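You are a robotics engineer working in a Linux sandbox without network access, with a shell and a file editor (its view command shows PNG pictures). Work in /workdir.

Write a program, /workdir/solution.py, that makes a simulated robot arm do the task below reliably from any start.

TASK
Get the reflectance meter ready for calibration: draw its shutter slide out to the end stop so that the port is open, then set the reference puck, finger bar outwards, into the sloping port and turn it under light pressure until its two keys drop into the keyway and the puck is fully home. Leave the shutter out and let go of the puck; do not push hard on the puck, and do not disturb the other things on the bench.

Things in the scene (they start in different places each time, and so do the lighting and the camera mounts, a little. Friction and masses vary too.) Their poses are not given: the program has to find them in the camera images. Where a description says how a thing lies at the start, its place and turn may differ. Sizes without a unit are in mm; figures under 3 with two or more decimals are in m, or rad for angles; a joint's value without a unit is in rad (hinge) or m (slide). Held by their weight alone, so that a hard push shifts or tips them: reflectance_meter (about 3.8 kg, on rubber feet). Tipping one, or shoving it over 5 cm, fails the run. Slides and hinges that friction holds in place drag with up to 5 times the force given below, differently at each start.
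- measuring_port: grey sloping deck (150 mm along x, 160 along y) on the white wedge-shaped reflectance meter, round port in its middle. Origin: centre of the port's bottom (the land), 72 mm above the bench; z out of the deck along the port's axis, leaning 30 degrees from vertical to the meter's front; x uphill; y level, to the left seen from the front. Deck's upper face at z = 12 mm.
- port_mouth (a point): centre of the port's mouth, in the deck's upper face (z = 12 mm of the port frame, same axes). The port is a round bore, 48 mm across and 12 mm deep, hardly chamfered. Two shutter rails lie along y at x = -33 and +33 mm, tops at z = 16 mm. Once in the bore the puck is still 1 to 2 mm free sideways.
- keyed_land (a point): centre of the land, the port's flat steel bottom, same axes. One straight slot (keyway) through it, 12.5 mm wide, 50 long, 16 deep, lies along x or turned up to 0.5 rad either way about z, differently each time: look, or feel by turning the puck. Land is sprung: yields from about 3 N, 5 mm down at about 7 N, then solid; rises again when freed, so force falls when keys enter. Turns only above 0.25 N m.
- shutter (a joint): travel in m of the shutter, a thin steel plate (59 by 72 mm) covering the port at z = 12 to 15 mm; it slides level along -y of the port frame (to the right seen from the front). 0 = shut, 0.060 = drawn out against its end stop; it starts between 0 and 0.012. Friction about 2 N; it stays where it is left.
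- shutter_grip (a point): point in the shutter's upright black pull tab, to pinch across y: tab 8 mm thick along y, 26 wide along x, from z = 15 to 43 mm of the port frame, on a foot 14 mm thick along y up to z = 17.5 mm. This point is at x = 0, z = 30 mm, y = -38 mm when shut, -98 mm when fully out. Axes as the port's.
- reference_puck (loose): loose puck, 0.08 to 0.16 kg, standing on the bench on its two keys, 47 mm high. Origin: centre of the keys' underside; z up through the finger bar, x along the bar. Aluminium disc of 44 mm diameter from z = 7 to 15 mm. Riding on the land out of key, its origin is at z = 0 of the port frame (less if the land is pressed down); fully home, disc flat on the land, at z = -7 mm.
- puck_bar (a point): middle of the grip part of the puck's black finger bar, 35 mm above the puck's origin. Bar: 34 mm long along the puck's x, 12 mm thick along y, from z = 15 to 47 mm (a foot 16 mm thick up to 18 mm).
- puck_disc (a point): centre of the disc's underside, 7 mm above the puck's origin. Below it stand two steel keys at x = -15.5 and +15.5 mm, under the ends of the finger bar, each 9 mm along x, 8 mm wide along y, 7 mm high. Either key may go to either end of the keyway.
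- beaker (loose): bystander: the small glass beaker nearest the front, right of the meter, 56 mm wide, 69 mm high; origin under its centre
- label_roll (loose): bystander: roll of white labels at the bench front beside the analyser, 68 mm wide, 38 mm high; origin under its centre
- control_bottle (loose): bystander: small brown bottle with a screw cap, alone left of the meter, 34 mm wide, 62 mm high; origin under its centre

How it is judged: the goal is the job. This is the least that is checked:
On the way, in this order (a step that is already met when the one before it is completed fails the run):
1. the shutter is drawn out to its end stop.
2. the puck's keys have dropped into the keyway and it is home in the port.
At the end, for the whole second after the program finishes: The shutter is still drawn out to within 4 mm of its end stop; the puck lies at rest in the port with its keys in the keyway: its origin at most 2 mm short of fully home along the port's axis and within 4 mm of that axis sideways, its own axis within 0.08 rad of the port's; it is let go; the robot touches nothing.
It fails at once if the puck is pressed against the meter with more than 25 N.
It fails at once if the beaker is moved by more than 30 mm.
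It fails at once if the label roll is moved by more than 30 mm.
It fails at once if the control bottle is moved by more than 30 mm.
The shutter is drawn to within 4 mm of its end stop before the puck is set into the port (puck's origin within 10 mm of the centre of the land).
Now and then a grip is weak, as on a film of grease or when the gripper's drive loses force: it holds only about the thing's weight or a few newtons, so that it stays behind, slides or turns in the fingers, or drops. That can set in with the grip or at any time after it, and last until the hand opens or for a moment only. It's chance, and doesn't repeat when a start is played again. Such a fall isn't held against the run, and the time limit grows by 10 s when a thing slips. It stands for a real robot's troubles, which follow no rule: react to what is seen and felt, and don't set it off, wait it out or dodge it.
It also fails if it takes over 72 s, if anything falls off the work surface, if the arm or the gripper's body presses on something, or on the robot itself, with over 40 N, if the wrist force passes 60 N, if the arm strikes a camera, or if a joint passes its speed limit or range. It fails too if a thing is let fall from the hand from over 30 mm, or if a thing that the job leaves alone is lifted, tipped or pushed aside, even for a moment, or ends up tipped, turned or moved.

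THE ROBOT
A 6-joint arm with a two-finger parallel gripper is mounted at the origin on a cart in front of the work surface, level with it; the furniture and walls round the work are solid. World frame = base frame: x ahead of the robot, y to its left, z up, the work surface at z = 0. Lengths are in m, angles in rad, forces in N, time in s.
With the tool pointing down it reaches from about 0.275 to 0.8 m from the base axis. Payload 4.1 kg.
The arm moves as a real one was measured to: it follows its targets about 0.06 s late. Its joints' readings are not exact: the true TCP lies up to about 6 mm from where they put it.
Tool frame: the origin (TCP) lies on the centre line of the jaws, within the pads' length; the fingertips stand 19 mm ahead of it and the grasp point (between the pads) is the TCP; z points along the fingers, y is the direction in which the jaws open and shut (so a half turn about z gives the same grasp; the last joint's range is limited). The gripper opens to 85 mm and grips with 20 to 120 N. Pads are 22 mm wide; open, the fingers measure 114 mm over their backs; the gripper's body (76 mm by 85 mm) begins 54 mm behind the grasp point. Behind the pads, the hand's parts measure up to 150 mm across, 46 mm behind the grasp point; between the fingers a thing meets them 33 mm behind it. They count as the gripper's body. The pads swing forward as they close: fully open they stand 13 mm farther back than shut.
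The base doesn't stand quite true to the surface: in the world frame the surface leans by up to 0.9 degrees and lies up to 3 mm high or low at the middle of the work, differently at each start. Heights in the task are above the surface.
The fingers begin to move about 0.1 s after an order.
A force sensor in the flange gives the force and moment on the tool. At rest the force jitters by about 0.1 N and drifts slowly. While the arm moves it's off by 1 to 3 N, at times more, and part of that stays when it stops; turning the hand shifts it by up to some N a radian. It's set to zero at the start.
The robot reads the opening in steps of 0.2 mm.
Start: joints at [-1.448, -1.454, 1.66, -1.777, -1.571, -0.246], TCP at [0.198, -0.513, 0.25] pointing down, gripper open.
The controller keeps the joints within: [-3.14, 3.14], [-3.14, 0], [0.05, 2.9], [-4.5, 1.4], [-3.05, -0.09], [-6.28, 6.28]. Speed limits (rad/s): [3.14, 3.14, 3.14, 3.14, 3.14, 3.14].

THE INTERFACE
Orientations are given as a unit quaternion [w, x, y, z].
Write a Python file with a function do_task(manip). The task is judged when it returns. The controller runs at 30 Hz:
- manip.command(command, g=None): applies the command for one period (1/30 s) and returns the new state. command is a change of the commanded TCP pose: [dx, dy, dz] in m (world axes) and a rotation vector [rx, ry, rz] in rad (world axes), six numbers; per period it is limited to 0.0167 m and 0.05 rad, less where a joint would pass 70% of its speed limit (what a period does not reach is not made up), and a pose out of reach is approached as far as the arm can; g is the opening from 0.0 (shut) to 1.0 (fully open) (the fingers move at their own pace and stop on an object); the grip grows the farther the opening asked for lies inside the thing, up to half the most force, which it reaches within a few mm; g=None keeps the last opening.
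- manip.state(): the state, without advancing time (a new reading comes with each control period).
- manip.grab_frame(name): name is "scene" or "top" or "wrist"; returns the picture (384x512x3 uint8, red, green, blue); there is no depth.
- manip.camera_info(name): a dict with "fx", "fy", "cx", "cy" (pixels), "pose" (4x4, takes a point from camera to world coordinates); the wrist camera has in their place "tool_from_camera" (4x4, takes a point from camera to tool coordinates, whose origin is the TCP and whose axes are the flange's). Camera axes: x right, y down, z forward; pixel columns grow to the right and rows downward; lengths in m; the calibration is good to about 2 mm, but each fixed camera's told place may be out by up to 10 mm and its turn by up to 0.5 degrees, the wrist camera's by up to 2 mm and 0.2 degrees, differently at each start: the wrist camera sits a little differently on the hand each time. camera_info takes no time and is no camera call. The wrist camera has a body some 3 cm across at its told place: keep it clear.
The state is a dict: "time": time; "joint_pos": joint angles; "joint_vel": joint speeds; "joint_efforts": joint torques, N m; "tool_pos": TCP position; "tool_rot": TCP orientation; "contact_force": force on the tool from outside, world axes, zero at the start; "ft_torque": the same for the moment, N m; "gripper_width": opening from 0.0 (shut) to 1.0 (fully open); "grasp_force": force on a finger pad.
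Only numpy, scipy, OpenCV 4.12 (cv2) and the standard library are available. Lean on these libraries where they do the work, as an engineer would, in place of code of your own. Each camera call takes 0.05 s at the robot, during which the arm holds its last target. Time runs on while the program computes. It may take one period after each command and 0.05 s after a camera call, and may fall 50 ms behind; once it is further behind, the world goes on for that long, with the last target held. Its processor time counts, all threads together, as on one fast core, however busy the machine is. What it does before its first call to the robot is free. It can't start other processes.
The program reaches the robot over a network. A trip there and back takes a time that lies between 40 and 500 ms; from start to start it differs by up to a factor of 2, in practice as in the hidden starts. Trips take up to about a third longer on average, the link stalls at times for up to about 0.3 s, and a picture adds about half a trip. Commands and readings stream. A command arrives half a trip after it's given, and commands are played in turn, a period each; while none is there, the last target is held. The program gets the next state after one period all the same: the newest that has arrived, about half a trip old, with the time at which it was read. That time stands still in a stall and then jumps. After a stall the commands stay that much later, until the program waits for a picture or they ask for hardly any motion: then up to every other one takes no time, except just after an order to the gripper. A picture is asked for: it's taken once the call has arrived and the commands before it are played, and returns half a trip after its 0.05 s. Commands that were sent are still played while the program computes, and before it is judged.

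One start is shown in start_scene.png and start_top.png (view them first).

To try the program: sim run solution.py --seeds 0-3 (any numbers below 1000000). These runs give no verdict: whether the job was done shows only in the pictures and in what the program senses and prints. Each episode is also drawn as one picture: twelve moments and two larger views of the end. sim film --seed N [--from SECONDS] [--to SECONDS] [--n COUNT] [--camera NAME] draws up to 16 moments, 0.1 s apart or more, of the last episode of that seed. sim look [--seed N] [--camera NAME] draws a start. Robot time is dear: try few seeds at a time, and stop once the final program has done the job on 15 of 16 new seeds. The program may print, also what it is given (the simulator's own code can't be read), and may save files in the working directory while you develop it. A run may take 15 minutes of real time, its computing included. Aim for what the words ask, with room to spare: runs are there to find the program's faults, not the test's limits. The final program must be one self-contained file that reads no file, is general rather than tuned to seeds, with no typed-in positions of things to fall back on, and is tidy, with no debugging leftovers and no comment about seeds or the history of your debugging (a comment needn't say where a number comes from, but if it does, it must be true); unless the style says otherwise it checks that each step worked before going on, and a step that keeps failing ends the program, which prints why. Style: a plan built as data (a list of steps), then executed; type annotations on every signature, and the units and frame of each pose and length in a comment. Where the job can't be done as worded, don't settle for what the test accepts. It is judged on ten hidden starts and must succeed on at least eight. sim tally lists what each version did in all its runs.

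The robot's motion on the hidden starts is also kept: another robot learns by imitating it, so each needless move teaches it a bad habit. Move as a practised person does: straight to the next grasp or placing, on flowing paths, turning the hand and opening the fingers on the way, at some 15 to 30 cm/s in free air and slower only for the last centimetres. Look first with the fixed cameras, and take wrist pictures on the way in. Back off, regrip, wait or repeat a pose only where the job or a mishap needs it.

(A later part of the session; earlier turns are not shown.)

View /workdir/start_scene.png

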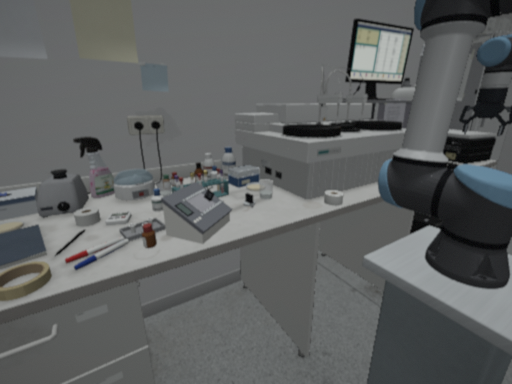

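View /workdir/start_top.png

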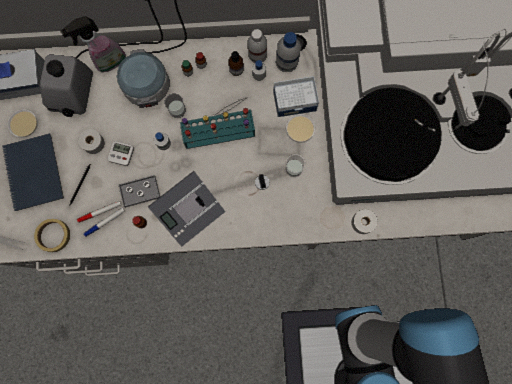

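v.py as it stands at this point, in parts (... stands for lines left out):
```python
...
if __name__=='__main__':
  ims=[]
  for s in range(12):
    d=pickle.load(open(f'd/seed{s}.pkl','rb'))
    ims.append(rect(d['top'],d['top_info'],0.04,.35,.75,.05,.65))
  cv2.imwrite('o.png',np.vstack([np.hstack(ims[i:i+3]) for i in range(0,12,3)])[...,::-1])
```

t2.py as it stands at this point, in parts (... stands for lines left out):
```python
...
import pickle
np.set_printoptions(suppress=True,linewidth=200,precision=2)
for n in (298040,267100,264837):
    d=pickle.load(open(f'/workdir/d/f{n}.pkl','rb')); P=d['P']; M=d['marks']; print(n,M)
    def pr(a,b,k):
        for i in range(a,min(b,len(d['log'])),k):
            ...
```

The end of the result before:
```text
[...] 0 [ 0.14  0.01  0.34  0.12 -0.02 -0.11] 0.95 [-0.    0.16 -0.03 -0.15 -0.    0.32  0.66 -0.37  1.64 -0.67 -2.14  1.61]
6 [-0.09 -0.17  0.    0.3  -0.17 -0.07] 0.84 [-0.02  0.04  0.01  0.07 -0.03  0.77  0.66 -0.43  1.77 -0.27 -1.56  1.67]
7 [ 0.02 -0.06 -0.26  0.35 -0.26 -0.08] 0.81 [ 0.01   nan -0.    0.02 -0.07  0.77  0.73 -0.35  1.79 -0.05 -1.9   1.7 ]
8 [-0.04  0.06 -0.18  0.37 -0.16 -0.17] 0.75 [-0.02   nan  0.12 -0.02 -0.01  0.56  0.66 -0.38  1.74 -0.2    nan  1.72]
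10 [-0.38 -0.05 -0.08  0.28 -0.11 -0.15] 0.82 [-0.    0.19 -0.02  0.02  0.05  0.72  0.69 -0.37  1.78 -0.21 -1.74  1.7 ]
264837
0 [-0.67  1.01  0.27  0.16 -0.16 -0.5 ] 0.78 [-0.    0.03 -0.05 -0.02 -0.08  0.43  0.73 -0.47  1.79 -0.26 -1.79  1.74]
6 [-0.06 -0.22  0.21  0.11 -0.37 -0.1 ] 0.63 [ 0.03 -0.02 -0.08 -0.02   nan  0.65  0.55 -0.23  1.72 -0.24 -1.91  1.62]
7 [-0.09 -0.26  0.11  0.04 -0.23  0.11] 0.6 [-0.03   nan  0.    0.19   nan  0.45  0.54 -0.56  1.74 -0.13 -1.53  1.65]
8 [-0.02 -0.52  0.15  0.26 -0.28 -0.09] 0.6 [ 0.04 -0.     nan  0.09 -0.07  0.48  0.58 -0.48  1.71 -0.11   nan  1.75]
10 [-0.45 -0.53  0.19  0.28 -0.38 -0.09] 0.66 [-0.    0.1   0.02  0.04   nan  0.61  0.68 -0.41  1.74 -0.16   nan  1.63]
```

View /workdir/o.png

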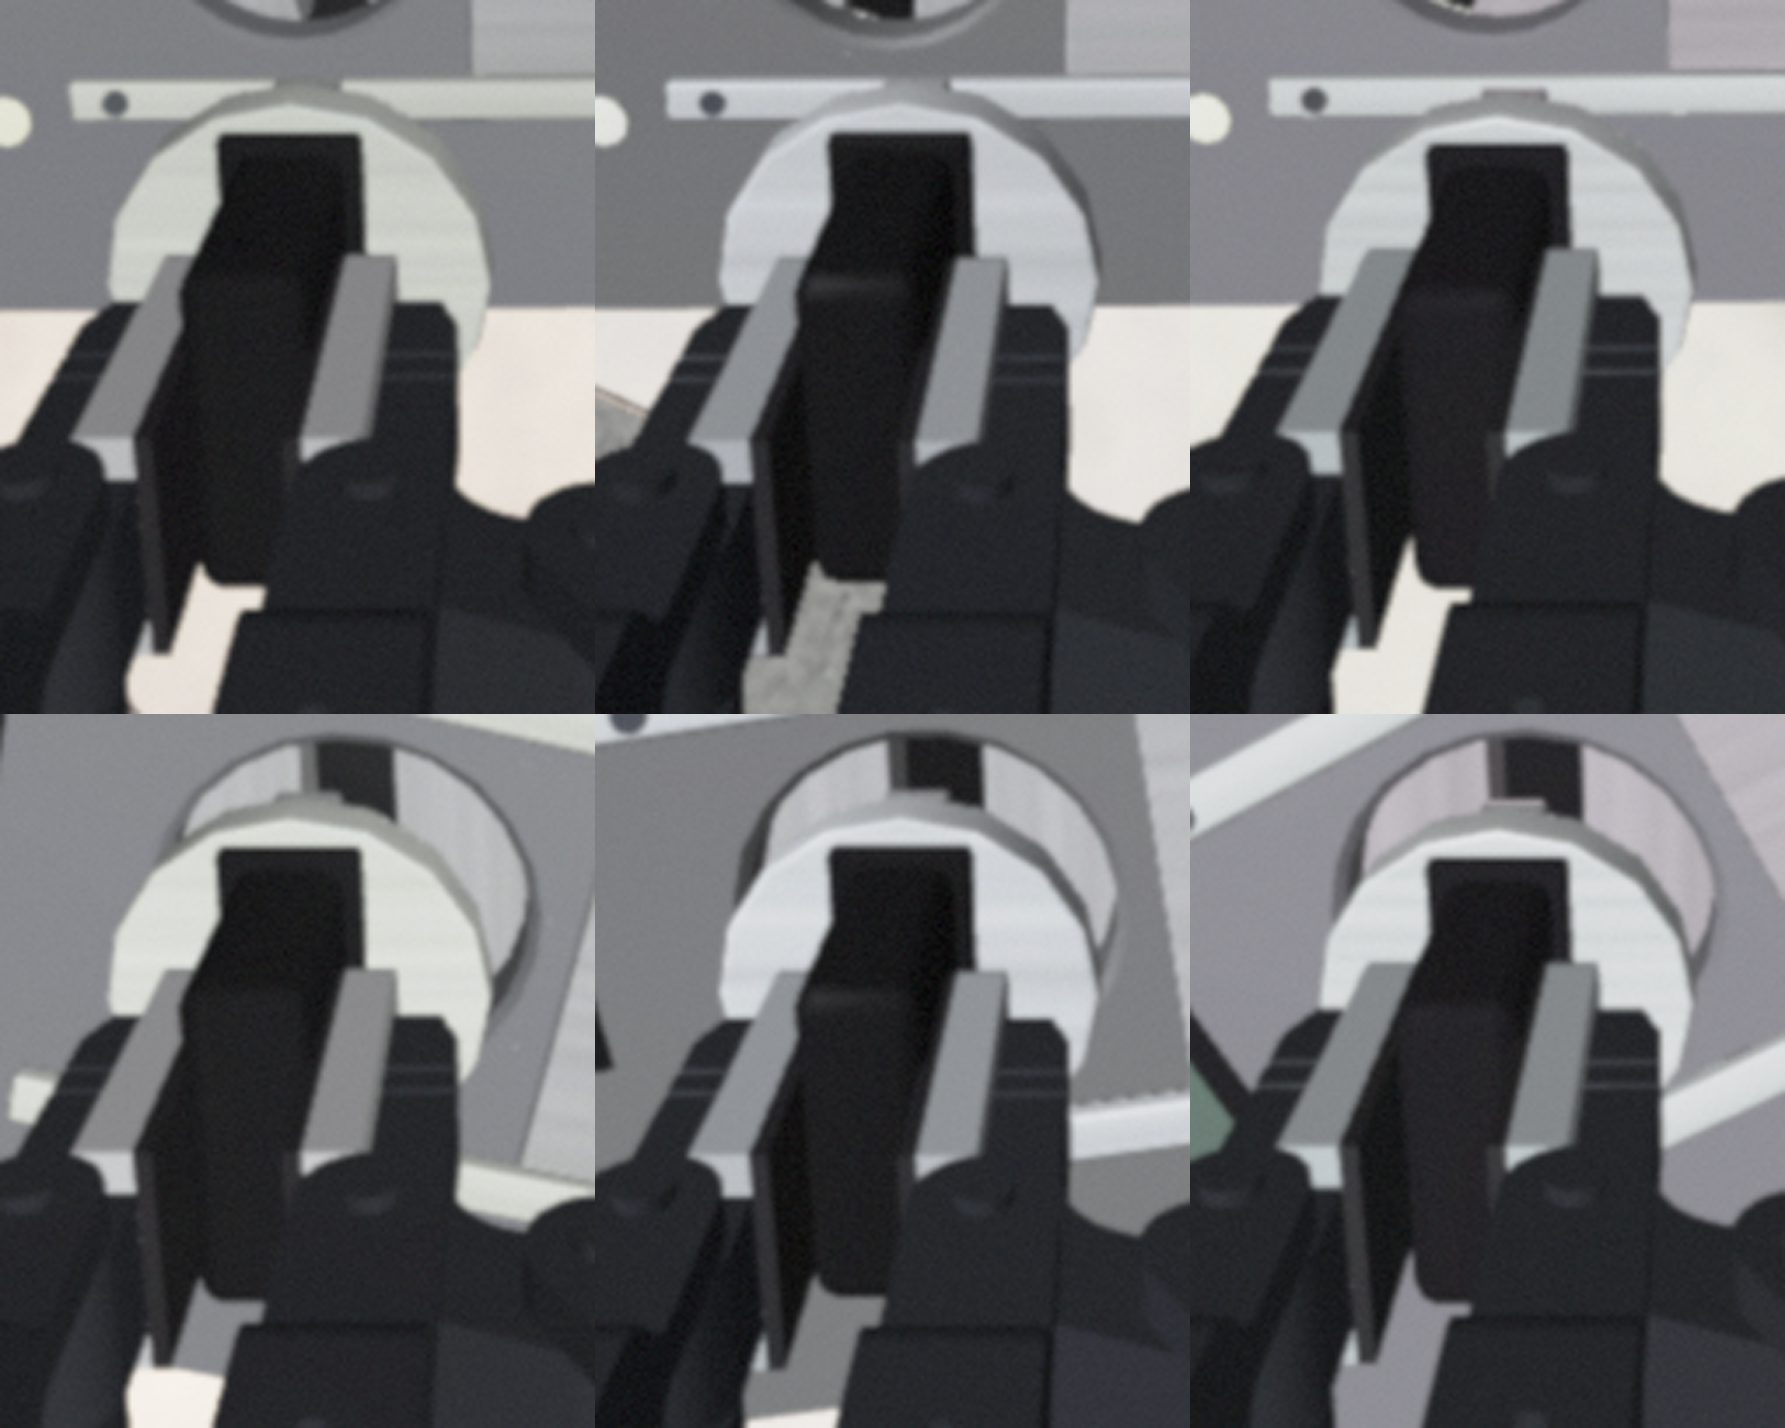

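```bash
cd /workdir; cat > solution.py <<'E'
"""Draw the reflectance meter's shutter out and seat the reference puck in the keyed port.

Frames: "world" is the robot's base frame; "port", "puck" and "tool" are those of the task.
A Pose is a 4x4 matrix that takes points (m) from a frame to its parent, which is the world
unless a comment names another. Lengths are in m, angles in rad, forces in N and times in s,
except where a comment says mm.
"""
from __future__ import annotations

import itertools
from dataclasses import dataclass, field
from typing import Any, Callable, Sequence

import cv2
import numpy as np
from numpy.linalg import inv, norm
from scipy.ndimage import convolve1d, map_coordinates, uniform_filter1d
from scipy.optimize import least_squares
from scipy.spatial.transform import Rotation, Slerp

Array = np.ndarray
Pose = np.ndarray
Leg = tuple[Pose, float]  # tool pose to pass (world) and the speed towards it (m/s)
MM = 1e-3


class StepFailed(Exception):
    """A step's check failed; `resume` names the step to go on from, if not the same one."""

    def __init__(self, reason: str, resume: str | None = None) -> None:
        super().__init__(reason)
        self.resume = resume


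# ---------------------------------------------------------------- geometry

def pose(shift: Sequence[float] = (0, 0, 0), turn: Sequence[float] = (0, 0, 0)) -> Pose:
    """Pose from a shift (m) and a rotation vector (rad), both in the parent frame."""
    result = np.eye(4)
    result[:3, :3] = cv2.Rodrigues(np.array(turn, float))[0]
    result[:3, 3] = shift
    return result


def apply(frame: Pose, points: Array) -> Array:
    """Take points (m) from a frame to its parent."""
    return np.asarray(points) @ frame[:3, :3].T + frame[:3, 3]


def turn_between(start: Pose, end: Pose) -> Array:
    """Rotation vector (rad, parent axes) from one pose to another."""
    return Rotation.from_matrix(end[:3, :3] @ start[:3, :3].T).as_rotvec()


def heading(frame: Pose) -> float:
    """Angle (rad) of a frame's x axis about its parent's z axis."""
    return float(np.arctan2(frame[1, 0], frame[0, 0]))


def box(x: Sequence[float], y: Sequence[float], z: Sequence[float]) -> Array:
    """Corners (m) of a box given by its limits in mm."""
    return np.array(list(itertools.product(x, y, z))) * MM


def line(start: Sequence[float], end: Sequence[float], lighter: Sequence[float], count: int) -> Array:
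    """Samples of a straight edge given in mm: rows of point (m), direction, direction to the lighter side."""
    points = np.linspace(start, end, 2 * count + 1)[1::2] * MM
    return np.hstack([points, np.tile(np.r_[np.subtract(end, start) * MM, lighter], (count, 1))])


def grid(half: Sequence[float], step: float) -> Array:
    """Points (m) in the plane z = 0 within +-half (m) of the origin, indexed [x, y]."""
    axes = [np.arange(-round(h / step), round(h / step) + 1) * step for h in half]
    return np.stack(np.meshgrid(*axes, [0.0], indexing="ij"), axis=-1)[:, :, 0]


# ---------------------------------------------------------------- the things and the hand

FACING = pose(turn=(np.pi, 0, 0))  # tool pointing along -z of a frame, x axes alike
HALF_TURN = pose(turn=(0, 0, np.pi))  # leaves the puck looking the same
SLOPE = pose(turn=(0, -np.pi / 6, 0))  # port frame in a level frame of the same origin

# Port frame, m.
TAB_SHUT_Y, TAB_OUT_Y = -0.038, -0.098  # centre of the pull tab
TAB_GRASP_Z = 0.042  # TCP, fingertips clear of the tab's foot
RIM_Z, LAND_Z, HOME_Z = 0.005, 0.0, -0.007  # puck origin: disc on the rim, keys on the land, home
HOVER_Z = 0.019  # puck origin, keys just above the rails
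DRAWN_SHUTTER = [box((-30, 30), (-103, -30), (12, 15)), box((-13, 13), (-105, -91), (12, 43))]
DECK_OUTLINE = np.vstack(
    [line((side * 75, -78, 12), (side * 75, 78, 12), (side, 0, 0), 24) for side in (-1, 1)]
    + [line((side * 40, y, 12), (side * 73, y, 12), (0, y / 80, 0), 8) for side in (-1, 1) for y in (-80, 80)])
DECK_DETAIL = np.vstack([
    line((30.6, -25, 16), (30.6, 35, 16), (1, 0, 0), 8),  # upper rail
    line((-36.4, -78, 16), (-36.4, 35, 16), (1, 0, 0), 16),  # lower rail
    line((-12, 45.7, 13), (32, 45.7, 13), (0, -1, 0), 12),  # display
    line((-12, 73.7, 13), (32, 73.7, 13), (0, 1, 0), 8)])

# Puck frame, m.
PUCK_GRASP_Z = 0.043  # TCP, fingertips clear of the bar's foot
BAR = [box((-16.2, 16.2), (-5.6, 5.6), (16, 46.3)), box((-17, 17), (-8, 8), (15, 18))]  # less rounded edges
DISC_CORNERS = np.array([(22 * np.cos(a), 22 * np.sin(a), 15) for a in np.arange(16) * np.pi / 8]) * MM
DISC = np.vstack([DISC_CORNERS, DISC_CORNERS - (0, 0, 0.008)])
KEYS = box((-20, 20), (-4, 4), (0, 7))

# The hand; openings in m.
FULL_OPENING, READY_OPENING, RELEASE_OPENING = 0.085, 0.030, 0.026
HAND_BODY = [box((-38, 38), (-43, 43), (-150, -54)), box((-20, 20), (-68, 68), (-100, -46)),
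             box((62, 98), (6, 42), (-150, -105))]  # tool frame, m: housing, links, camera


def fingers(opening: float) -> list[Array]:
    """Boxes (m, tool frame) round the two knuckles, then the two pads, at a small opening (m)."""
    half = opening / 2 / MM
    return ([box((-18, 18), (s * half, s * (half + 33)), (-46, -18)) for s in (-1, 1)]
            + [box((-12, 12), (s * half, s * (half + 15)), (-20, 19)) for s in (-1, 1)])


def clearance(port: Pose, frame: Pose, solids: Sequence[Array]) -> float:
    """Least gap (m) between the meter, its shutter drawn, and convex solids (corners in m, in a frame)."""
    shares = np.linspace(0, 1, 7)[:, None, None, None]
    points = np.vstack([(shares * s + (1 - shares) * s[:, None]).reshape(-1, 3) for s in solids])
    points = apply(inv(port) @ frame, points)
    level_x = apply(SLOPE, points)[:, 0]
    gaps = [np.max([abs(points[:, 1]) - 0.080, points[:, 2] - 0.012, abs(level_x + 0.005) - 0.067], axis=0)]
    gaps += [np.maximum(part.min(axis=0) - points, points - part.max(axis=0)).max(axis=1) for part in DRAWN_SHUTTER]
    return float(np.min(gaps))


# ---------------------------------------------------------------- seeing

@dataclass
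class View:
    """A picture and the camera that took it."""

    image: Array  # rows x columns x RGB
    lens: Array  # 3x3 camera matrix, pixels
    camera: Pose  # world
    hidden: Array  # 1 at the pixels where something known is in the way

    def project(self, frame: Pose, points: Array) -> Array:
        """Pixels of points (m) that are given in a frame."""
        rays = apply(inv(self.camera) @ frame, points) @ self.lens.T
        return rays[..., :2] / rays[..., 2:]

    def without(self, frame: Pose, solids: Sequence[Array]) -> View:
        """The same view, hiding what lies behind convex solids (corners in m, in a frame)."""
        hidden = self.hidden.copy()
        for solid in solids:
            cv2.fillConvexPoly(hidden, cv2.convexHull(self.project(frame, solid).round().astype(np.int32)), 1)
        return View(self.image, self.lens, self.camera, hidden)

    def read(self, pixels: Array) -> Array:
        """Brightness at pixels; NaN where they are hidden or outside the picture."""
        grey = cv2.GaussianBlur(cv2.cvtColor(self.image, cv2.COLOR_RGB2GRAY).astype(np.float32), (0, 0), 0.6)
        grey[self.hidden > 0] = np.nan
        return map_coordinates(grey, [pixels[..., 1], pixels[..., 0]], order=1, cval=np.nan)


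def match(view: View, plane: Pose, reach: Sequence[float], paint: Callable[[Array, Array], Array],
          size: float, step: float, turns: Sequence[float]) -> tuple[Pose, float]:
    """Find a flat pattern within +-reach (m) of a plane's origin; return its pose and the correlation.

    paint(x, y) gives the pattern's shade at mm in its own frame, out to +-size (m); step is in m.
    """
    area, patch = grid(np.add(reach, size), step), grid((size, size), step)
    seen = view.read(view.project(plane, area))
    seen = np.nan_to_num(seen, nan=np.nanmedian(seen) if np.isfinite(seen).any() else 0.0)
    best, best_score = plane, -1.0
    for turn in turns:
        local = apply(pose(turn=(0, 0, -turn)), patch) / MM
        template = cv2.GaussianBlur(paint(local[..., 0], local[..., 1]).astype(np.float32), (0, 0), 0.8)
        _, score, _, (j, i) = cv2.minMaxLoc(cv2.matchTemplate(seen, template, cv2.TM_CCOEFF_NORMED))
        if score > best_score:
            best, best_score = plane @ pose(area[i + len(patch) // 2, j + len(patch) // 2], (0, 0, turn)), score
    return best, best_score


def paint_deck(x: Array, y: Array) -> Array:
    """Shade of the deck, shutter, rails and display at (x, y), mm in the port frame."""
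    shade = np.where((abs(x) < 75) & (abs(y) < 80), 0.4, 1.0)
    shade[(abs(x) < 30) & (abs(y + 12) < 36)] = 0.6
    shade[(abs(abs(x) - 33) < 4) & (abs(y + 21.5) < 58.5)] = 0.9
    shade[(abs(x - 10) < 25) & (abs(y - 60) < 14)] = 0.25
    return shade


def paint_bar(x: Array, y: Array) -> Array:
    """Shade of the finger bar from above at (x, y), mm in the puck frame."""
    return 1.0 - ((abs(x) < 18) & (abs(y) < 8))


def paint_keyway(x: Array, y: Array) -> Array:
    """Shade of the land at (x, y), mm from its centre with x along the keyway."""
    return 1.0 - (abs(y) < 6.25)


def fit_edges(view: View, guess: Pose, edges: Callable[[Pose], Array], spread: Sequence[float],
              reaches: Sequence[int]) -> tuple[Pose, float]:
    """Move a model onto the picture's edges; return its pose and the share of its edges found in place.

    edges(pose) gives samples as `line` does. spread is the doubt in the guess along (m) and
    about (rad) its own axes. There is one round for each of the search reaches (pixels).
    """
    def moved(by: Array) -> Pose:
        return guess @ pose(by[:3] * spread[:3], by[3:] * spread[3:])

    def errors(by: Array) -> Array:
        misses = np.sum((view.project(moved(by), points) - hits) * normals, axis=1)[found]
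        return np.r_[misses / (1 + (4 * misses / reach) ** 2) ** 0.35, by]

    change = np.zeros(6)
    for reach in reaches:
        frame = moved(change)
        points, along, lighter = np.hsplit(edges(frame), 3)
        pixels = view.project(frame, points)
        normals = (view.project(frame, points + along * MM) - pixels)[:, ::-1] * (1, -1)
        normals /= norm(normals, axis=1, keepdims=True)
        sense = np.sign(np.sum((view.project(frame, points + lighter * MM) - pixels) * normals, axis=1))[:, None]
        offsets = np.arange(-reach - 1, reach + 1.1, 0.25)
        profiles = view.read(pixels[:, None] + offsets[:, None] * normals[:, None])
        visible = np.isfinite(profiles).all(axis=1)
        rises = np.nan_to_num(profiles[:, 8:] - profiles[:, :-8])
        rises = np.where(sense, rises * sense, abs(rises))
        peaks = rises.argmax(axis=1)
        found = visible & (rises.max(axis=1) > 6) & (peaks > 0) & (peaks < rises.shape[1] - 1)
        hits = pixels + offsets[peaks + 4, None] * normals
        change = least_squares(errors, change, ftol=1e-3, max_nfev=12).x
    return moved(change), np.sum(abs(errors(change)[:-6]) < 0.7) / max(visible.sum(), 25)


def puck_edges(view: View, puck: Pose) -> Array:
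    """Edge samples (puck frame) of the black bar's outline and the disc's upper rim, as the view has them."""
    outlines = [view.project(puck, solid).astype(np.float32) for solid in BAR]
    hulls = [cv2.convexHull(outline) for outline in outlines]
    eye = apply(inv(puck), view.camera[:3, 3])

    def clear_of(samples: Array, covers: Sequence[Array], margin: float) -> Array:
        return samples[[all(cv2.pointPolygonTest(cover, pixel, True) < -margin for cover in covers)
                        for pixel in view.project(puck, samples[:, :3]).tolist()]]

    samples = []
    for solid, outline, other in zip(BAR, outlines, hulls[::-1]):
        corners = solid[cv2.convexHull(outline, returnPoints=False)[:, 0]]
        for start, end in zip(corners, np.roll(corners, 1, axis=0)):
            outwards = (start + end) / 2 - solid.mean(axis=0)
            count = int(norm(end - start) / 0.0025)
            if count > 1:
                samples.append(clear_of(line(start / MM, end / MM, outwards, count), [other], 0.5))
    for start, end in zip(DISC_CORNERS, np.roll(DISC_CORNERS, 1, axis=0)):
        inwards = -(start + end) * (1, 1, 0)
        shaded_side_shows = inwards @ (eye - start) < 0
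        samples.append(clear_of(line(start / MM, end / MM, inwards * shaded_side_shows, 3), hulls, 4))
    return np.vstack(samples)


def find_meter(view: View) -> tuple[Pose, float]:
    """Port pose and the fit's quality (0 to 1), searching the bench in a view from above."""
    bench_at_deck_height = pose((0.58, 0.2, 0.082))
    deck, _ = match(view, bench_at_deck_height, (0.2, 0.45), lambda x, y: paint_deck(x * 1.1, y), 0.1, 0.004,
                    np.radians(np.arange(-60, 91, 5)))
    sloping = np.hstack([apply(SLOPE, part) for part in np.hsplit(DECK_OUTLINE, 3)])
    level, quality = fit_edges(view, deck @ pose((0.006, 0, -0.010)), lambda _: sloping,
                               (0.02, 0.02, 0.001, 0.001, 0.001, 0.1), (4, 3))
    return level @ SLOPE, quality


def refine_port(view: View, port: Pose, doubt: float) -> tuple[Pose, float]:
    """Port pose and the fit's quality from a wrist view, given a guess that is good to doubt (m)."""
    reaches = (6, 3, 3)
    if doubt > 0.005:
        deck, _ = match(view, port @ pose((0, 0, 0.014)), (doubt, doubt), paint_deck, 0.09, 0.0015, [0.0])
        port, reaches = deck @ pose((0, 0, -0.014)), (12, *reaches)
    edges = np.vstack([DECK_OUTLINE, DECK_DETAIL])
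    return fit_edges(view, port, lambda _: edges, (doubt, doubt, doubt, 0.006, 0.006, 0.03), reaches)


def find_tab(view: View, port: Pose) -> float:
    """y (m, port frame) of the pull tab: the darkest stretch along the upper end of its foot."""
    step, foot = 0.0005, 0.014
    strip = grid((0.001, 0.045), step) + (0.0115, (TAB_SHUT_Y + TAB_OUT_Y) / 2, 0.0175)
    shade = np.nan_to_num(view.read(view.project(port, strip)), nan=255).mean(axis=0)
    shade = uniform_filter1d(np.minimum(shade, shade.min() + 35), round(foot / step))
    return float(strip[0, shade.argmin(), 1])


def find_keyway(view: View, port: Pose) -> tuple[float, float]:
    """Turn (rad) of the keyway about the port's axis, and the correlation."""
    slot, score = match(view, port, (0.001, 0.002), paint_keyway, 0.013, 0.0005, np.arange(-0.6, 0.61, 0.02))
    return heading(inv(port) @ slot), score


def find_bar(view: View, below: Pose, reach: Sequence[float], step: float,
             turns: Sequence[float]) -> tuple[Pose, float]:
    """Pose of an upright puck within +-reach (m) of a frame's origin, and the correlation."""
    middle = pose((0, 0, 0.033))
    bar, score = match(view, below @ middle, reach, paint_bar, 0.03, step, turns)
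    return bar @ inv(middle), score


def refine_puck(view: View, puck: Pose, spread: Sequence[float]) -> tuple[Pose, float]:
    """Puck pose and the fit's quality from a wrist view; spread as in fit_edges."""
    return fit_edges(view, puck, lambda frame: puck_edges(view, frame), spread, (8, 5, 3, 3))


# ---------------------------------------------------------------- moving

RATE = 30  # control periods per s
FAST, CARRY, NEAR = 0.28, 0.20, 0.08  # m/s
TURN_SPEED = 1.2  # rad/s


class Arm:
    """Streams tool poses to the robot and keeps its newest readings."""

    def __init__(self, manip: Any) -> None:
        self.manip = manip
        self.state = manip.state()
        self.target = self.tool  # commanded tool pose, world
        self.fresh = True  # False while the link is stalled

    @property
    def tool(self) -> Pose:
        """Measured tool pose, world."""
        return pose(self.state["tool_pos"], Rotation.from_quat(self.state["tool_rot"], scalar_first=True).as_rotvec())

    @property
    def opening(self) -> float:
        """Measured opening of the fingers, m."""
        return self.state["gripper_width"] * FULL_OPENING

    def force(self, frame: Pose) -> Array:
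        """Force (N) on the tool along a frame's axes, with the sensor's offset in it."""
        return frame[:3, :3].T @ self.state["contact_force"]

    def step(self, target: Pose, opening: float | None = None) -> None:
        """Command a tool pose (world) and perhaps an opening (m) for one period."""
        change = np.r_[target[:3, 3] - self.target[:3, 3], turn_between(self.target, target)]
        before = self.state["time"]
        self.state = self.manip.command(change, None if opening is None else opening / FULL_OPENING)
        self.target, self.fresh = target, self.state["time"] > before

    def hold(self, seconds: float, opening: float | None = None) -> None:
        """Stay in place, perhaps ordering an opening (m)."""
        for _ in range(round(seconds * RATE)):
            self.step(self.target, opening)

    def move(self, legs: Sequence[Leg], opening: float | None = None, blend: float = 0.4,
             stop: Callable[[], bool] = lambda: False) -> bool:
        """Follow the legs as one path, rounded over `blend` s. False if stop() cut it short."""
        poses = np.array([self.target] + [target for target, _ in legs])
        times = np.cumsum([0] + [max(norm((end - start)[:3, 3]) / speed, norm(turn_between(start, end)) / TURN_SPEED, 1e-3)
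                                 for start, (end, speed) in zip(poses, legs)])
        window = np.hanning(round(blend * RATE) + 2)[1:-1]
        ticks = np.clip(np.arange(1 - len(window) // 2, times[-1] * RATE + len(window) // 2 + 1) / RATE, 0, times[-1])
        places = np.stack([np.interp(ticks, times, poses[:, axis, 3]) for axis in range(3)], axis=1)
        turns = Slerp(times, Rotation.from_matrix(poses[:, :3, :3]))(ticks).as_matrix()
        places, turns = (convolve1d(track, window / window.sum(), axis=0, mode="nearest") for track in (places, turns))
        for place, turn in zip(places, Rotation.from_matrix(turns).as_rotvec()):
            self.step(pose(place, turn), opening)
            if stop():
                return False
        return True

    def creep(self, direction: Array, speed: float, distance: float, stop: Callable[[], bool]) -> bool:
        """Advance along a world direction, pausing while no readings arrive. True if stop() came first."""
        while distance > 0:
            if stop():
                return True
            advance = speed / RATE * self.fresh
            self.step(pose(direction * advance) @ self.target)
            distance -= advance
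        return stop()

    def pinch(self, thickness: float) -> bool:
        """Close the fingers. True once they hold something of about that thickness (m) firmly."""
        for _ in range(round(1.2 * RATE)):
            self.step(self.target, 0.0)
            if self.holds(thickness):
                return True
        return False

    def holds(self, thickness: float) -> bool:
        """Whether the fingers press firmly on something of about that thickness (m)."""
        return self.state["grasp_force"] > 30 and abs(self.opening + 0.001 - thickness) < 0.003

    def look(self, name: str) -> View:
        """Take a picture, once the commands given so far have been played."""
        image, info = self.manip.grab_frame(name), self.manip.camera_info(name)
        self.state = self.manip.state()
        lens = np.array([[info["fx"], 0, info["cx"]], [0, info["fy"], info["cy"]], [0, 0, 1]])
        clear = np.zeros(image.shape[:2], np.uint8)
        if name != "wrist":
            return View(image, lens, np.asarray(info["pose"]), clear)
        return View(image, lens, self.tool @ info["tool_from_camera"], clear).without(self.tool, fingers(self.opening))


# ---------------------------------------------------------------- the steps

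TAB_THICKNESS, BAR_THICKNESS = 0.008, 0.012  # m
GOOD_FIT = 0.5  # least share of a model's edges to be found
TOUCH = 2.2  # N


@dataclass
class Job:
    """What the steps know and hand on to one another."""

    arm: Arm
    port: Pose = field(default_factory=pose)  # world
    puck: Pose = field(default_factory=pose)  # world, where it last rested
    held: Pose = field(default_factory=pose)  # puck in the tool frame
    tab_y: float = TAB_SHUT_Y  # m, port frame
    keyway: float = 0.0  # rad about the port's z

    def over_port(self, x: float, y: float, z: float) -> Pose:
        """Tool pose (world) facing the deck, with the TCP at x, y, z (m, port frame)."""
        return self.port @ pose((x, y, z)) @ FACING

    def placing(self, x: float, z: float, turn: float) -> Pose:
        """Tool pose (world) that puts the held puck's origin at x, 0, z (m, port frame), turned (rad) about z."""
        return self.port @ pose((x, 0, z), (0, 0, turn)) @ inv(self.held)

    def puck_height(self) -> float:
        """z (m, port frame) of the held puck's origin."""
        return float((inv(self.port) @ self.arm.tool @ self.held)[2, 3])


def require(condition: bool, reason: str, resume: str | None = None) -> None:
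    """Fail the step unless the condition holds."""
    if not condition:
        raise StepFailed(reason, resume)


def survey(job: Job) -> None:
    """Find the meter and the puck with the top camera."""
    view = job.arm.look("top")
    job.port, quality = find_meter(view)
    require(quality > GOOD_FIT, "the meter is not to be seen")
    view = view.without(job.port, [box((-75, 75), (-80, 80), (12, 13))])
    job.puck, score = find_bar(view, pose((0.58, 0.2, 0)), (0.2, 0.45), 0.002, np.arange(18) * np.pi / 18)
    require(score > 0.8, "the puck is not to be seen")


def swing_to_meter(job: Job) -> None:
    """Swing round the base, on the robot's side of the bench, to where the wrist camera sees the deck."""
    goal = job.over_port(-0.010, -0.025, 0.115)
    start = job.arm.target
    bearings = np.linspace(np.arctan2(start[1, 3], start[0, 3]), np.arctan2(goal[1, 3], goal[0, 3]), 4)[1:3]
    radius, height = 0.39, 0.25  # m from the base axis and above the bench
    legs = [(pose(turn=(0, 0, bearing)) @ pose((radius, 0, height)) @ FACING, FAST) for bearing in bearings]
    job.arm.move([*legs, (goal, FAST)], READY_OPENING, blend=0.7)


def sight_shutter(job: Job) -> None:
    """Measure the port and the pull tab with the wrist camera."""
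    view = job.arm.look("wrist")
    port, quality = refine_port(view, job.port, 0.03)
    require(quality > GOOD_FIT, "the deck does not show in the wrist picture")
    job.puck[:2, 3] += (port - job.port)[:2, 3]  # the top camera errs alike for both
    job.port, job.tab_y = port, find_tab(view, port)


def draw_shutter(job: Job) -> None:
    """Pinch the tab, draw it out until the end stop is felt, and let go."""
    arm, outwards = job.arm, -job.port[:3, 1]
    arm.move([(job.over_port(0, job.tab_y, TAB_GRASP_Z + 0.025), CARRY),
              (job.over_port(0, job.tab_y, TAB_GRASP_Z), NEAR)])
    drags = []

    def slipped() -> bool:
        drags.append(arm.force(job.port)[1])
        return abs(arm.opening - TAB_THICKNESS) > 0.005

    stopped = False
    if arm.pinch(TAB_THICKNESS) and arm.move([(job.over_port(0, TAB_OUT_Y + 0.003, TAB_GRASP_Z), 0.10)], stop=slipped):
        limit = np.percentile(drags, 75) + 4.0
        stopped = arm.creep(outwards, 0.006, 0.012, lambda: slipped() or drags[-1] > limit) and not slipped()
    reached = (inv(job.port) @ arm.tool)[1, 3]
    arm.hold(0.2, READY_OPENING)
    if not (stopped and abs(reached - TAB_OUT_Y) < 0.005):
        arm.move([(pose(job.port[:3, 2] * 0.04) @ arm.target, NEAR), (job.over_port(-0.010, -0.025, 0.115), CARRY)])
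        raise StepFailed("the shutter did not reach its end stop", "sight shutter")


def choose_grasp(job: Job) -> Pose:
    """Tool pose in the puck frame: square to the bar, or leaning along it to keep the hand off the meter."""
    if job.puck[:3, 0] @ (job.port @ inv(SLOPE))[:3, 0] < 0:
        job.puck = job.puck @ HALF_TURN
    grasps = [pose((0, 0, PUCK_GRASP_Z), (0, lean, 0)) @ FACING for lean in np.radians([0, -10, 10, -20, 20, -30, 30])]
    hand = HAND_BODY + fingers(READY_OPENING)[:2]
    return max(grasps, key=lambda grasp: min(clearance(job.port, job.puck @ grasp, hand), 0.008))


def sight_puck(job: Job) -> None:
    """Back off from the meter, go above the puck and measure it with the wrist camera."""
    arm = job.arm
    grasp = choose_grasp(job)
    arm.move([(arm.target @ pose((0, 0, -0.045)), 0.15), (job.puck @ pose((0, 0, 0.10)) @ grasp, FAST)], READY_OPENING)
    view = arm.look("wrist")
    puck, _ = find_bar(view, job.puck, (0.03, 0.03), 0.001, (-0.15, 0.0, 0.15))
    puck, quality = refine_puck(view, puck, (0.01, 0.01, 0.002, 0.004, 0.004, 0.1))
    require(quality > GOOD_FIT, "the puck does not show in the wrist picture")
    job.puck = puck


def grasp_puck(job: Job) -> None:
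    """Go down over the finger bar and pinch it."""
    grasp = choose_grasp(job)
    job.arm.move([(job.puck @ pose((0, 0, 0.035)) @ grasp, CARRY), (job.puck @ grasp, NEAR)])
    if not job.arm.pinch(BAR_THICKNESS):
        job.arm.hold(0.3, READY_OPENING)
        raise StepFailed("no firm grip on the puck", "sight puck")
    job.held = inv(grasp)


def carry_puck(job: Job) -> None:
    """Lift the puck just enough to clear the meter and bring it to where the camera sees the land past it."""
    arm = job.arm
    goal = job.placing(-0.020, 0.055, 0.0)
    load = HAND_BODY + [apply(job.held, DISC), apply(job.held, KEYS)]
    for lift in np.arange(0.06, 0.17, 0.02):
        via = pose((0, 0, lift)) @ arm.target
        way = (pose(share * (goal - via)[:3, 3]) @ via @ pose(turn=share * via[:3, :3].T @ turn_between(via, goal))
               for share in np.linspace(0, 0.8, 9))
        if all(clearance(job.port, tool, load) > 0.015 for tool in way):
            break
    arrived = arm.move([(via, CARRY), (goal, CARRY)], stop=lambda: arm.opening < BAR_THICKNESS / 2)
    require(arrived, "the puck slipped from the fingers", "STOP")


def sight_port(job: Job) -> View:
    """Measure the held puck and the port in one picture, so that the camera's errors cancel."""
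    view, tool = job.arm.look("wrist"), job.arm.tool
    puck, quality = refine_puck(view, tool @ job.held, (0.004, 0.003, 0.003, 0.004, 0.03, 0.01))
    require(quality > GOOD_FIT, "the puck has moved in the fingers", "STOP")
    job.held = inv(tool) @ puck
    view = view.without(puck, [DISC * (1.1, 1.1, 1), KEYS, *BAR])
    port, quality = refine_port(view, job.port, 0.003)
    require(quality > GOOD_FIT, "the deck does not show in the wrist picture")
    job.port = port
    return view


def line_up(job: Job) -> None:
    """See how the keyway lies, and bring the puck just above the mouth, turned to suit it."""
    view = sight_port(job)
    require(find_tab(view, job.port) < TAB_OUT_Y + 0.003, "the shutter is no longer out", "STOP")
    turn, score = find_keyway(view, job.port)
    job.keyway = turn if score > 0.6 else 0.0
    job.arm.move([(job.placing(0, HOVER_Z + 0.008, job.keyway), 0.12), (job.placing(0, HOVER_Z, job.keyway), NEAR)])


def seat_puck(job: Job) -> None:
    """Lower the puck into the bore by feel; if it rides on the land, turn it until the keys drop."""
    arm = job.arm
    sight_port(job)
    inwards = -job.port[:3, 2]
    free = []
    arm.move([(job.placing(0, HOVER_Z - 0.004, job.keyway), 0.04), (job.placing(0, RIM_Z + 0.0025, job.keyway), 0.04)],
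             blend=0.3, stop=lambda: bool(free.append(arm.force(job.port)[2])))
    unloaded = np.median(free)

    def touching() -> bool:
        return arm.force(job.port)[2] - unloaded > TOUCH

    if not arm.creep(inwards, 0.004, 0.004, touching):
        arm.creep(inwards, 0.009, RIM_Z - 0.0015 - HOME_Z + 0.005, touching)
    require(job.puck_height() < HOME_Z + 0.003, "not home", "STOP")


def let_go(job: Job) -> None:
    """Open the fingers, withdraw, and see that the puck is home and the shutter out."""
    arm = job.arm
    arm.hold(0.25, RELEASE_OPENING)
    arm.move([(pose(job.port[:3, 2] * 0.065) @ arm.target, 0.15)])
    view = arm.look("wrist")
    puck, quality = refine_puck(view, job.port @ pose((0, 0, HOME_Z), (0, 0, job.keyway)), (0.003, 0.003, 0.01, 0.01, 0.01, 0.1))
    print(quality, (inv(job.port) @ puck)[:3, 3] / MM, find_tab(view, job.port))


@dataclass(frozen=True)
class Step:
    """One entry of the plan."""

    name: str
    action: Callable[[Job], None]
    tries: int = 3  # failures after which the program gives up


PLAN = [
    Step("survey", survey),
    Step("swing to meter", swing_to_meter),
    Step("sight shutter", sight_shutter),
    Step("draw shutter", draw_shutter),
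    Step("sight puck", sight_puck),
    Step("grasp puck", grasp_puck),
    Step("carry puck", carry_puck),
    Step("line up", line_up),
    Step("seat puck", seat_puck),
    Step("let go", let_go),
]


def do_task(manip: Any) -> None:
    """Run the plan, going back to the step that a failed check names."""
    job, names = Job(Arm(manip)), [step.name for step in PLAN]
    failures = dict.fromkeys(names, 0)
    index = 0
    while index < len(PLAN):
        step = PLAN[index]
        try:
            step.action(job)
            index += 1
        except StepFailed as failure:
            failures[step.name] += 1
            print(f"{job.arm.state['time']:.1f} s, {step.name}: {failure}")
            if failures[step.name] >= step.tries or failure.resume == "STOP":
                print(f"Giving up: '{step.name}' keeps failing.")
                return
            index = names.index(failure.resume or step.name)
    print("Done: the shutter is out and the puck is home.")
E
cat > t4.py <<'E'
from solution import *
import pickle,time
np.set_printoptions(suppress=True,linewidth=200,precision=2)
def show(T): return np.r_[T[:3,3]*1e3,np.degrees(Rotation.from_matrix(T[:3,:3]).as_rotvec())].round(2)
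def mk(img,info,tool=None,w=.034):
    K=np.array([[info['fx'],0,info['cx']],[0,info['fy'],info['cy']],[0,0,1]])
    v=View(img,K,info['pose'] if tool is None else tool@info['tool_from_camera'],np.zeros(img.shape[:2],np.uint8))
    return v if tool is None else v.without(tool,fingers(w))
def draw(v,T,E,k=3):
    im=cv2.resize(v.image,None,fx=k,fy=k,interpolation=cv2.INTER_CUBIC)
    c,_=cv2.findContours(cv2.resize(v.hidden,None,fx=k,fy=k),0,1); cv2.drawContours(im,c,-1,(0,0,255))
    for p in v.project(T,E[:,:3]): cv2.circle(im,tuple(((p+.5)*k-.5).round().astype(int).tolist()),1,(255,0,0),-1)
    return im
if __name__=='__main__':
  for s in range(12):
    d=pickle.load(open(f'd/seed{s}.pkl','rb')); v=mk(d['top'],d['top_info']); t=time.time()
    P,a=find_meter(v); v=v.without(P, [box((-75, 75), (-80, 80), (12, 13))]); p,c=find_bar(v,pose((.58,.2,0)),(.2,.45),.002,np.arange(18)*np.pi/18); t=time.time()-t
    j=Job(None,P,p); g=choose_grasp(j); print(s,show(P),round(a,2),show(p),round(c,2),round(t,2),show(g@FACING)[4],round(1e3*clearance(P,j.puck@g,HAND_BODY+fingers(.03)[:2])))
  rows=[]
  for n in (298040,267100,264837):
    d=pickle.load(open(f'/workdir/d/f{n}.pkl','rb')); P=d['P']; print(n); row=[]
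    V=[mk(sh['img'],sh['info'],sh['tool'],sh['w']) for sh in d['sh']]
    for i in (2,3,4):
        p,q=refine_puck(V[i],d['puck'],(0.01, 0.01, 0.01, 0.004, 0.004, 0.1)); print(' bench',i,show(inv(d['puck'])@p),round(q,2))
    for i in (5,6,7,8,9):
        tool=d['sh'][i]['tool']; H=tool@FACING@pose((0,0,-.043)); t=time.time()
        p,q=refine_puck(V[i],H,(0.004, 0.003, 0.003, 0.004, 0.03, 0.01)); v=V[i].without(p,[DISC * (1.1, 1.1, 1), KEYS, *BAR])
        Q,qq=refine_port(v,P,.003)
        print(' hand',i,show(inv(H)@p),round(q,2),show(inv(P)@Q),round(qq,2),np.round(find_keyway(v,Q),2) if i in(6,7) else show(inv(Q)@p),round(time.time()-t,3))
        if i in (7,8): row.append(draw(V[i],p,puck_edges(V[i],p))[500:,300:850])
    p,q=refine_puck(V[10],p,(0.003, 0.003, 0.01, 0.01, 0.01, 0.1)); Q,qq=refine_port(V[10].without(p,BAR),P,.003); print(' end',show(inv(Q)@p),q,qq); row.append(draw(V[10],p,puck_edges(V[10],p))[300:952,300:850])
    rows.append(np.hstack(row))
  cv2.imwrite('o.png',np.vstack(rows)[...,::-1])
E
python t4.py
```

View /workdir/o.png

```text
0 [515.98 422.62  72.33   5.57 -29.64  20.78] 0.9 [610. 318.   0.   0.   0. 140.] 0.94 0.08 10.0 11
1 [521.45 325.79  72.27  10.56 -28.73  39.43] 0.94 [454. 124.   0.   0.   0.  60.] 0.96 0.06 0.0 60
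2 [506.41 384.85  72.36   6.09 -29.58  22.72] 0.99 [470. 238.   0.   0.   0. 170.] 0.95 0.07 -10.0 8
3 [585.56 405.13  72.28   8.82 -29.12  32.92] 0.92 [492. 210.   0.   0.   0.  50.] 0.97 0.07 0.0 63
4 [544.9  395.57  72.19   5.99 -29.59  22.35] 1.0 [464. 276.   0.   0.   0. 100.] 0.98 0.07 0.0 13
5 [560.06 408.77  72.21   7.03 -29.44  26.23] 0.99 [524. 250.   0.   0.   0. 140.] 0.95 0.07 20.0 7
6 [526.97 360.54  72.3    7.7  -29.32  28.75] 0.98 [482. 200.   0.   0.   0. 110.] 0.96 0.07 0.0 11
7 [547.59 412.99  72.31   6.88 -29.46  25.69] 0.99 [440. 298.   0.   0.   0. 130.] 0.96 0.06 0.0 26
8 [513.57 439.88  72.26   9.85 -28.9   36.75] 0.85 [464. 130.   0.   0.   0.  40.] 0.98 0.07 0.0 112
9 [530.75 434.89  72.26   9.71 -28.93  36.24] 0.98 [538. 220.   0.   0.   0.  70.] 0.95 0.06 0.0 38
10 [541.89 412.13  72.25   6.25 -29.55  23.32] 0.91 [552. 170.   0.   0.   0. 170.] 0.93 0.07 0.0 53
11 [489.39 300.8   72.17   5.89 -29.6   21.97] 0.99 [522. 136.   0.   0.   0. 140.] 0.94 0.06 10.0 15
298040
 bench 2 [ 0.17  0.04  0.31  0.1   0.03 -0.05] 0.78
 bench 3 [ 0.17 -0.1   0.61  0.18 -0.   -0.42] 0.8
 bench 4 [ 0.09 -0.17 -0.05  0.12 -0.04 -0.17] 0.86
 hand 5 [-0.5   1.77 -1.62 -0.    0.07  0.09] 0.77 [ 0.  0. -0. -0.  0.  0.] 0.0 [-197.21 -108.17   26.16    5.26   29.36   17.71] 0.029
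 hand 6 [-0.11  1.84 -1.58  0.01 -0.38  0.02] 0.81 [-0.2  -0.15 -0.1   0.26  0.08 -0.03] 1.0 [0.24 0.96] 0.058
 hand 7 [-0.15  1.86 -1.6   0.01 -0.35  0.  ] 0.77 [ 0.02 -0.2  -0.33  0.17  0.13 -0.05] 1.0 [0.24 0.97] 0.058
 hand 8 [-0.24  1.88 -1.83  0.01 -0.29  0.04] 0.81 [ 0.16 -0.67 -0.09 -0.04  0.24  0.04] 0.86 [-1.07  2.48 17.12  0.07 -0.51 13.49] 0.028
 hand 9 [ 0.39  1.55  0.12  0.01 -0.32 -0.01] 0.77 [ 0.27 -0.6  -0.23  0.07  0.15  0.03] 0.84 [-0.38  1.95  2.49 -0.07 -0.44 13.45] 0.036
 end [ 0.82 -0.33 -2.22  0.72 -0.63 10.88] 0.620253164556962 0.9642857142857143
267100
 bench 2 [-0.33  0.17 -1.21  0.06  0.02  0.07] 0.8
 bench 3 [-0.25  0.29 -1.05  0.09 -0.02  0.14] 0.83
 bench 4 [-0.2   0.39 -0.84  0.11 -0.04  0.14] 0.81
 hand 5 [-0.85  0.18 -2.54 -0.01  0.26  0.05] 0.79 [ 0.  0. -0.  0. -0.  0.] 0.0 [-115.26 -119.17  -21.72   -8.18   29.47  -33.17] 0.025
 hand 6 [ 0.22  0.05 -0.38  0.   -0.12 -0.04] 0.66 [-0.08 -0.11 -0.08  0.2  -0.09 -0.08] 0.98 [-0.16  0.99] 0.05
 hand 7 [ 0.3   0.54 -3.68 -0.    0.19 -0.1 ] 0.5 [ 0.04  0.   -0.29  0.22 -0.18 -0.1 ] 0.98 [-0.16  0.99] 0.052
 hand 8 [ 0.2   0.08 -0.44  0.   -0.07 -0.01] 0.69 [ 0.01  0.1  -0.1   0.27 -0.19 -0.15] 0.96 [-0.02  0.02 18.49 -0.29  0.14 -8.85] 0.029
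 hand 9 [-0.12  0.05 -0.62  0.01 -0.42 -0.06] 0.57 [ 0.02  0.08 -0.3   0.21 -0.14 -0.12] 1.0 [ -0.13  -0.01 -11.09  -0.25  -0.32  -8.93] 0.035
 end [-1.88  0.01 -7.78  0.38 -0.59 -9.36] 0.691358024691358 0.9894736842105263
264837
 bench 2 [-3.1   0.29 -5.45 -0.12 -0.04 -0.08] 0.76
 bench 3 [-2.27  0.12 -2.31  0.03 -0.03 -0.35] 0.79
 bench 4 [-2.06 -0.09 -2.02  0.03 -0.03 -0.47] 0.86
 hand 5 [-2.16  0.03 -2.21 -0.    0.24  0.03] 0.78 [ 0. -0.  0. -0. -0. -0.] 0.0 [-197.58 -107.49   27.32    3.98   30.26   11.99] 0.028
 hand 6 [-1.89  0.06 -1.74 -0.    0.21  0.01] 0.74 [-0.08 -0.18  0.19  0.01 -0.19 -0.08] 0.8 [-0.5   0.99] 0.058
 hand 7 [-1.86  0.07 -1.74 -0.    0.19  0.01] 0.74 [-0.19 -0.2  -0.01  0.05 -0.16  0.07] 0.77 [-0.5   0.99] 0.058
 hand 8 [-1.65  0.02 -1.26  0.    0.15  0.01] 0.7 [-0.01 -0.44  0.12  0.14 -0.24 -0.08] 0.85 [ -1.54   1.3   17.51  -0.16   0.38 -28.41] 0.03
 hand 9 [-2.04  0.08 -2.01 -0.    0.23  0.03] 0.7 [-0.01 -0.56 -0.    0.14 -0.29 -0.07] 0.83 [ -1.6    1.59 -11.14  -0.15   0.45 -28.39] 0.034
 end [ -2.28   0.39  -8.05   0.29   0.06 -29.73] 0.8607594936708861 0.8404255319148937
```

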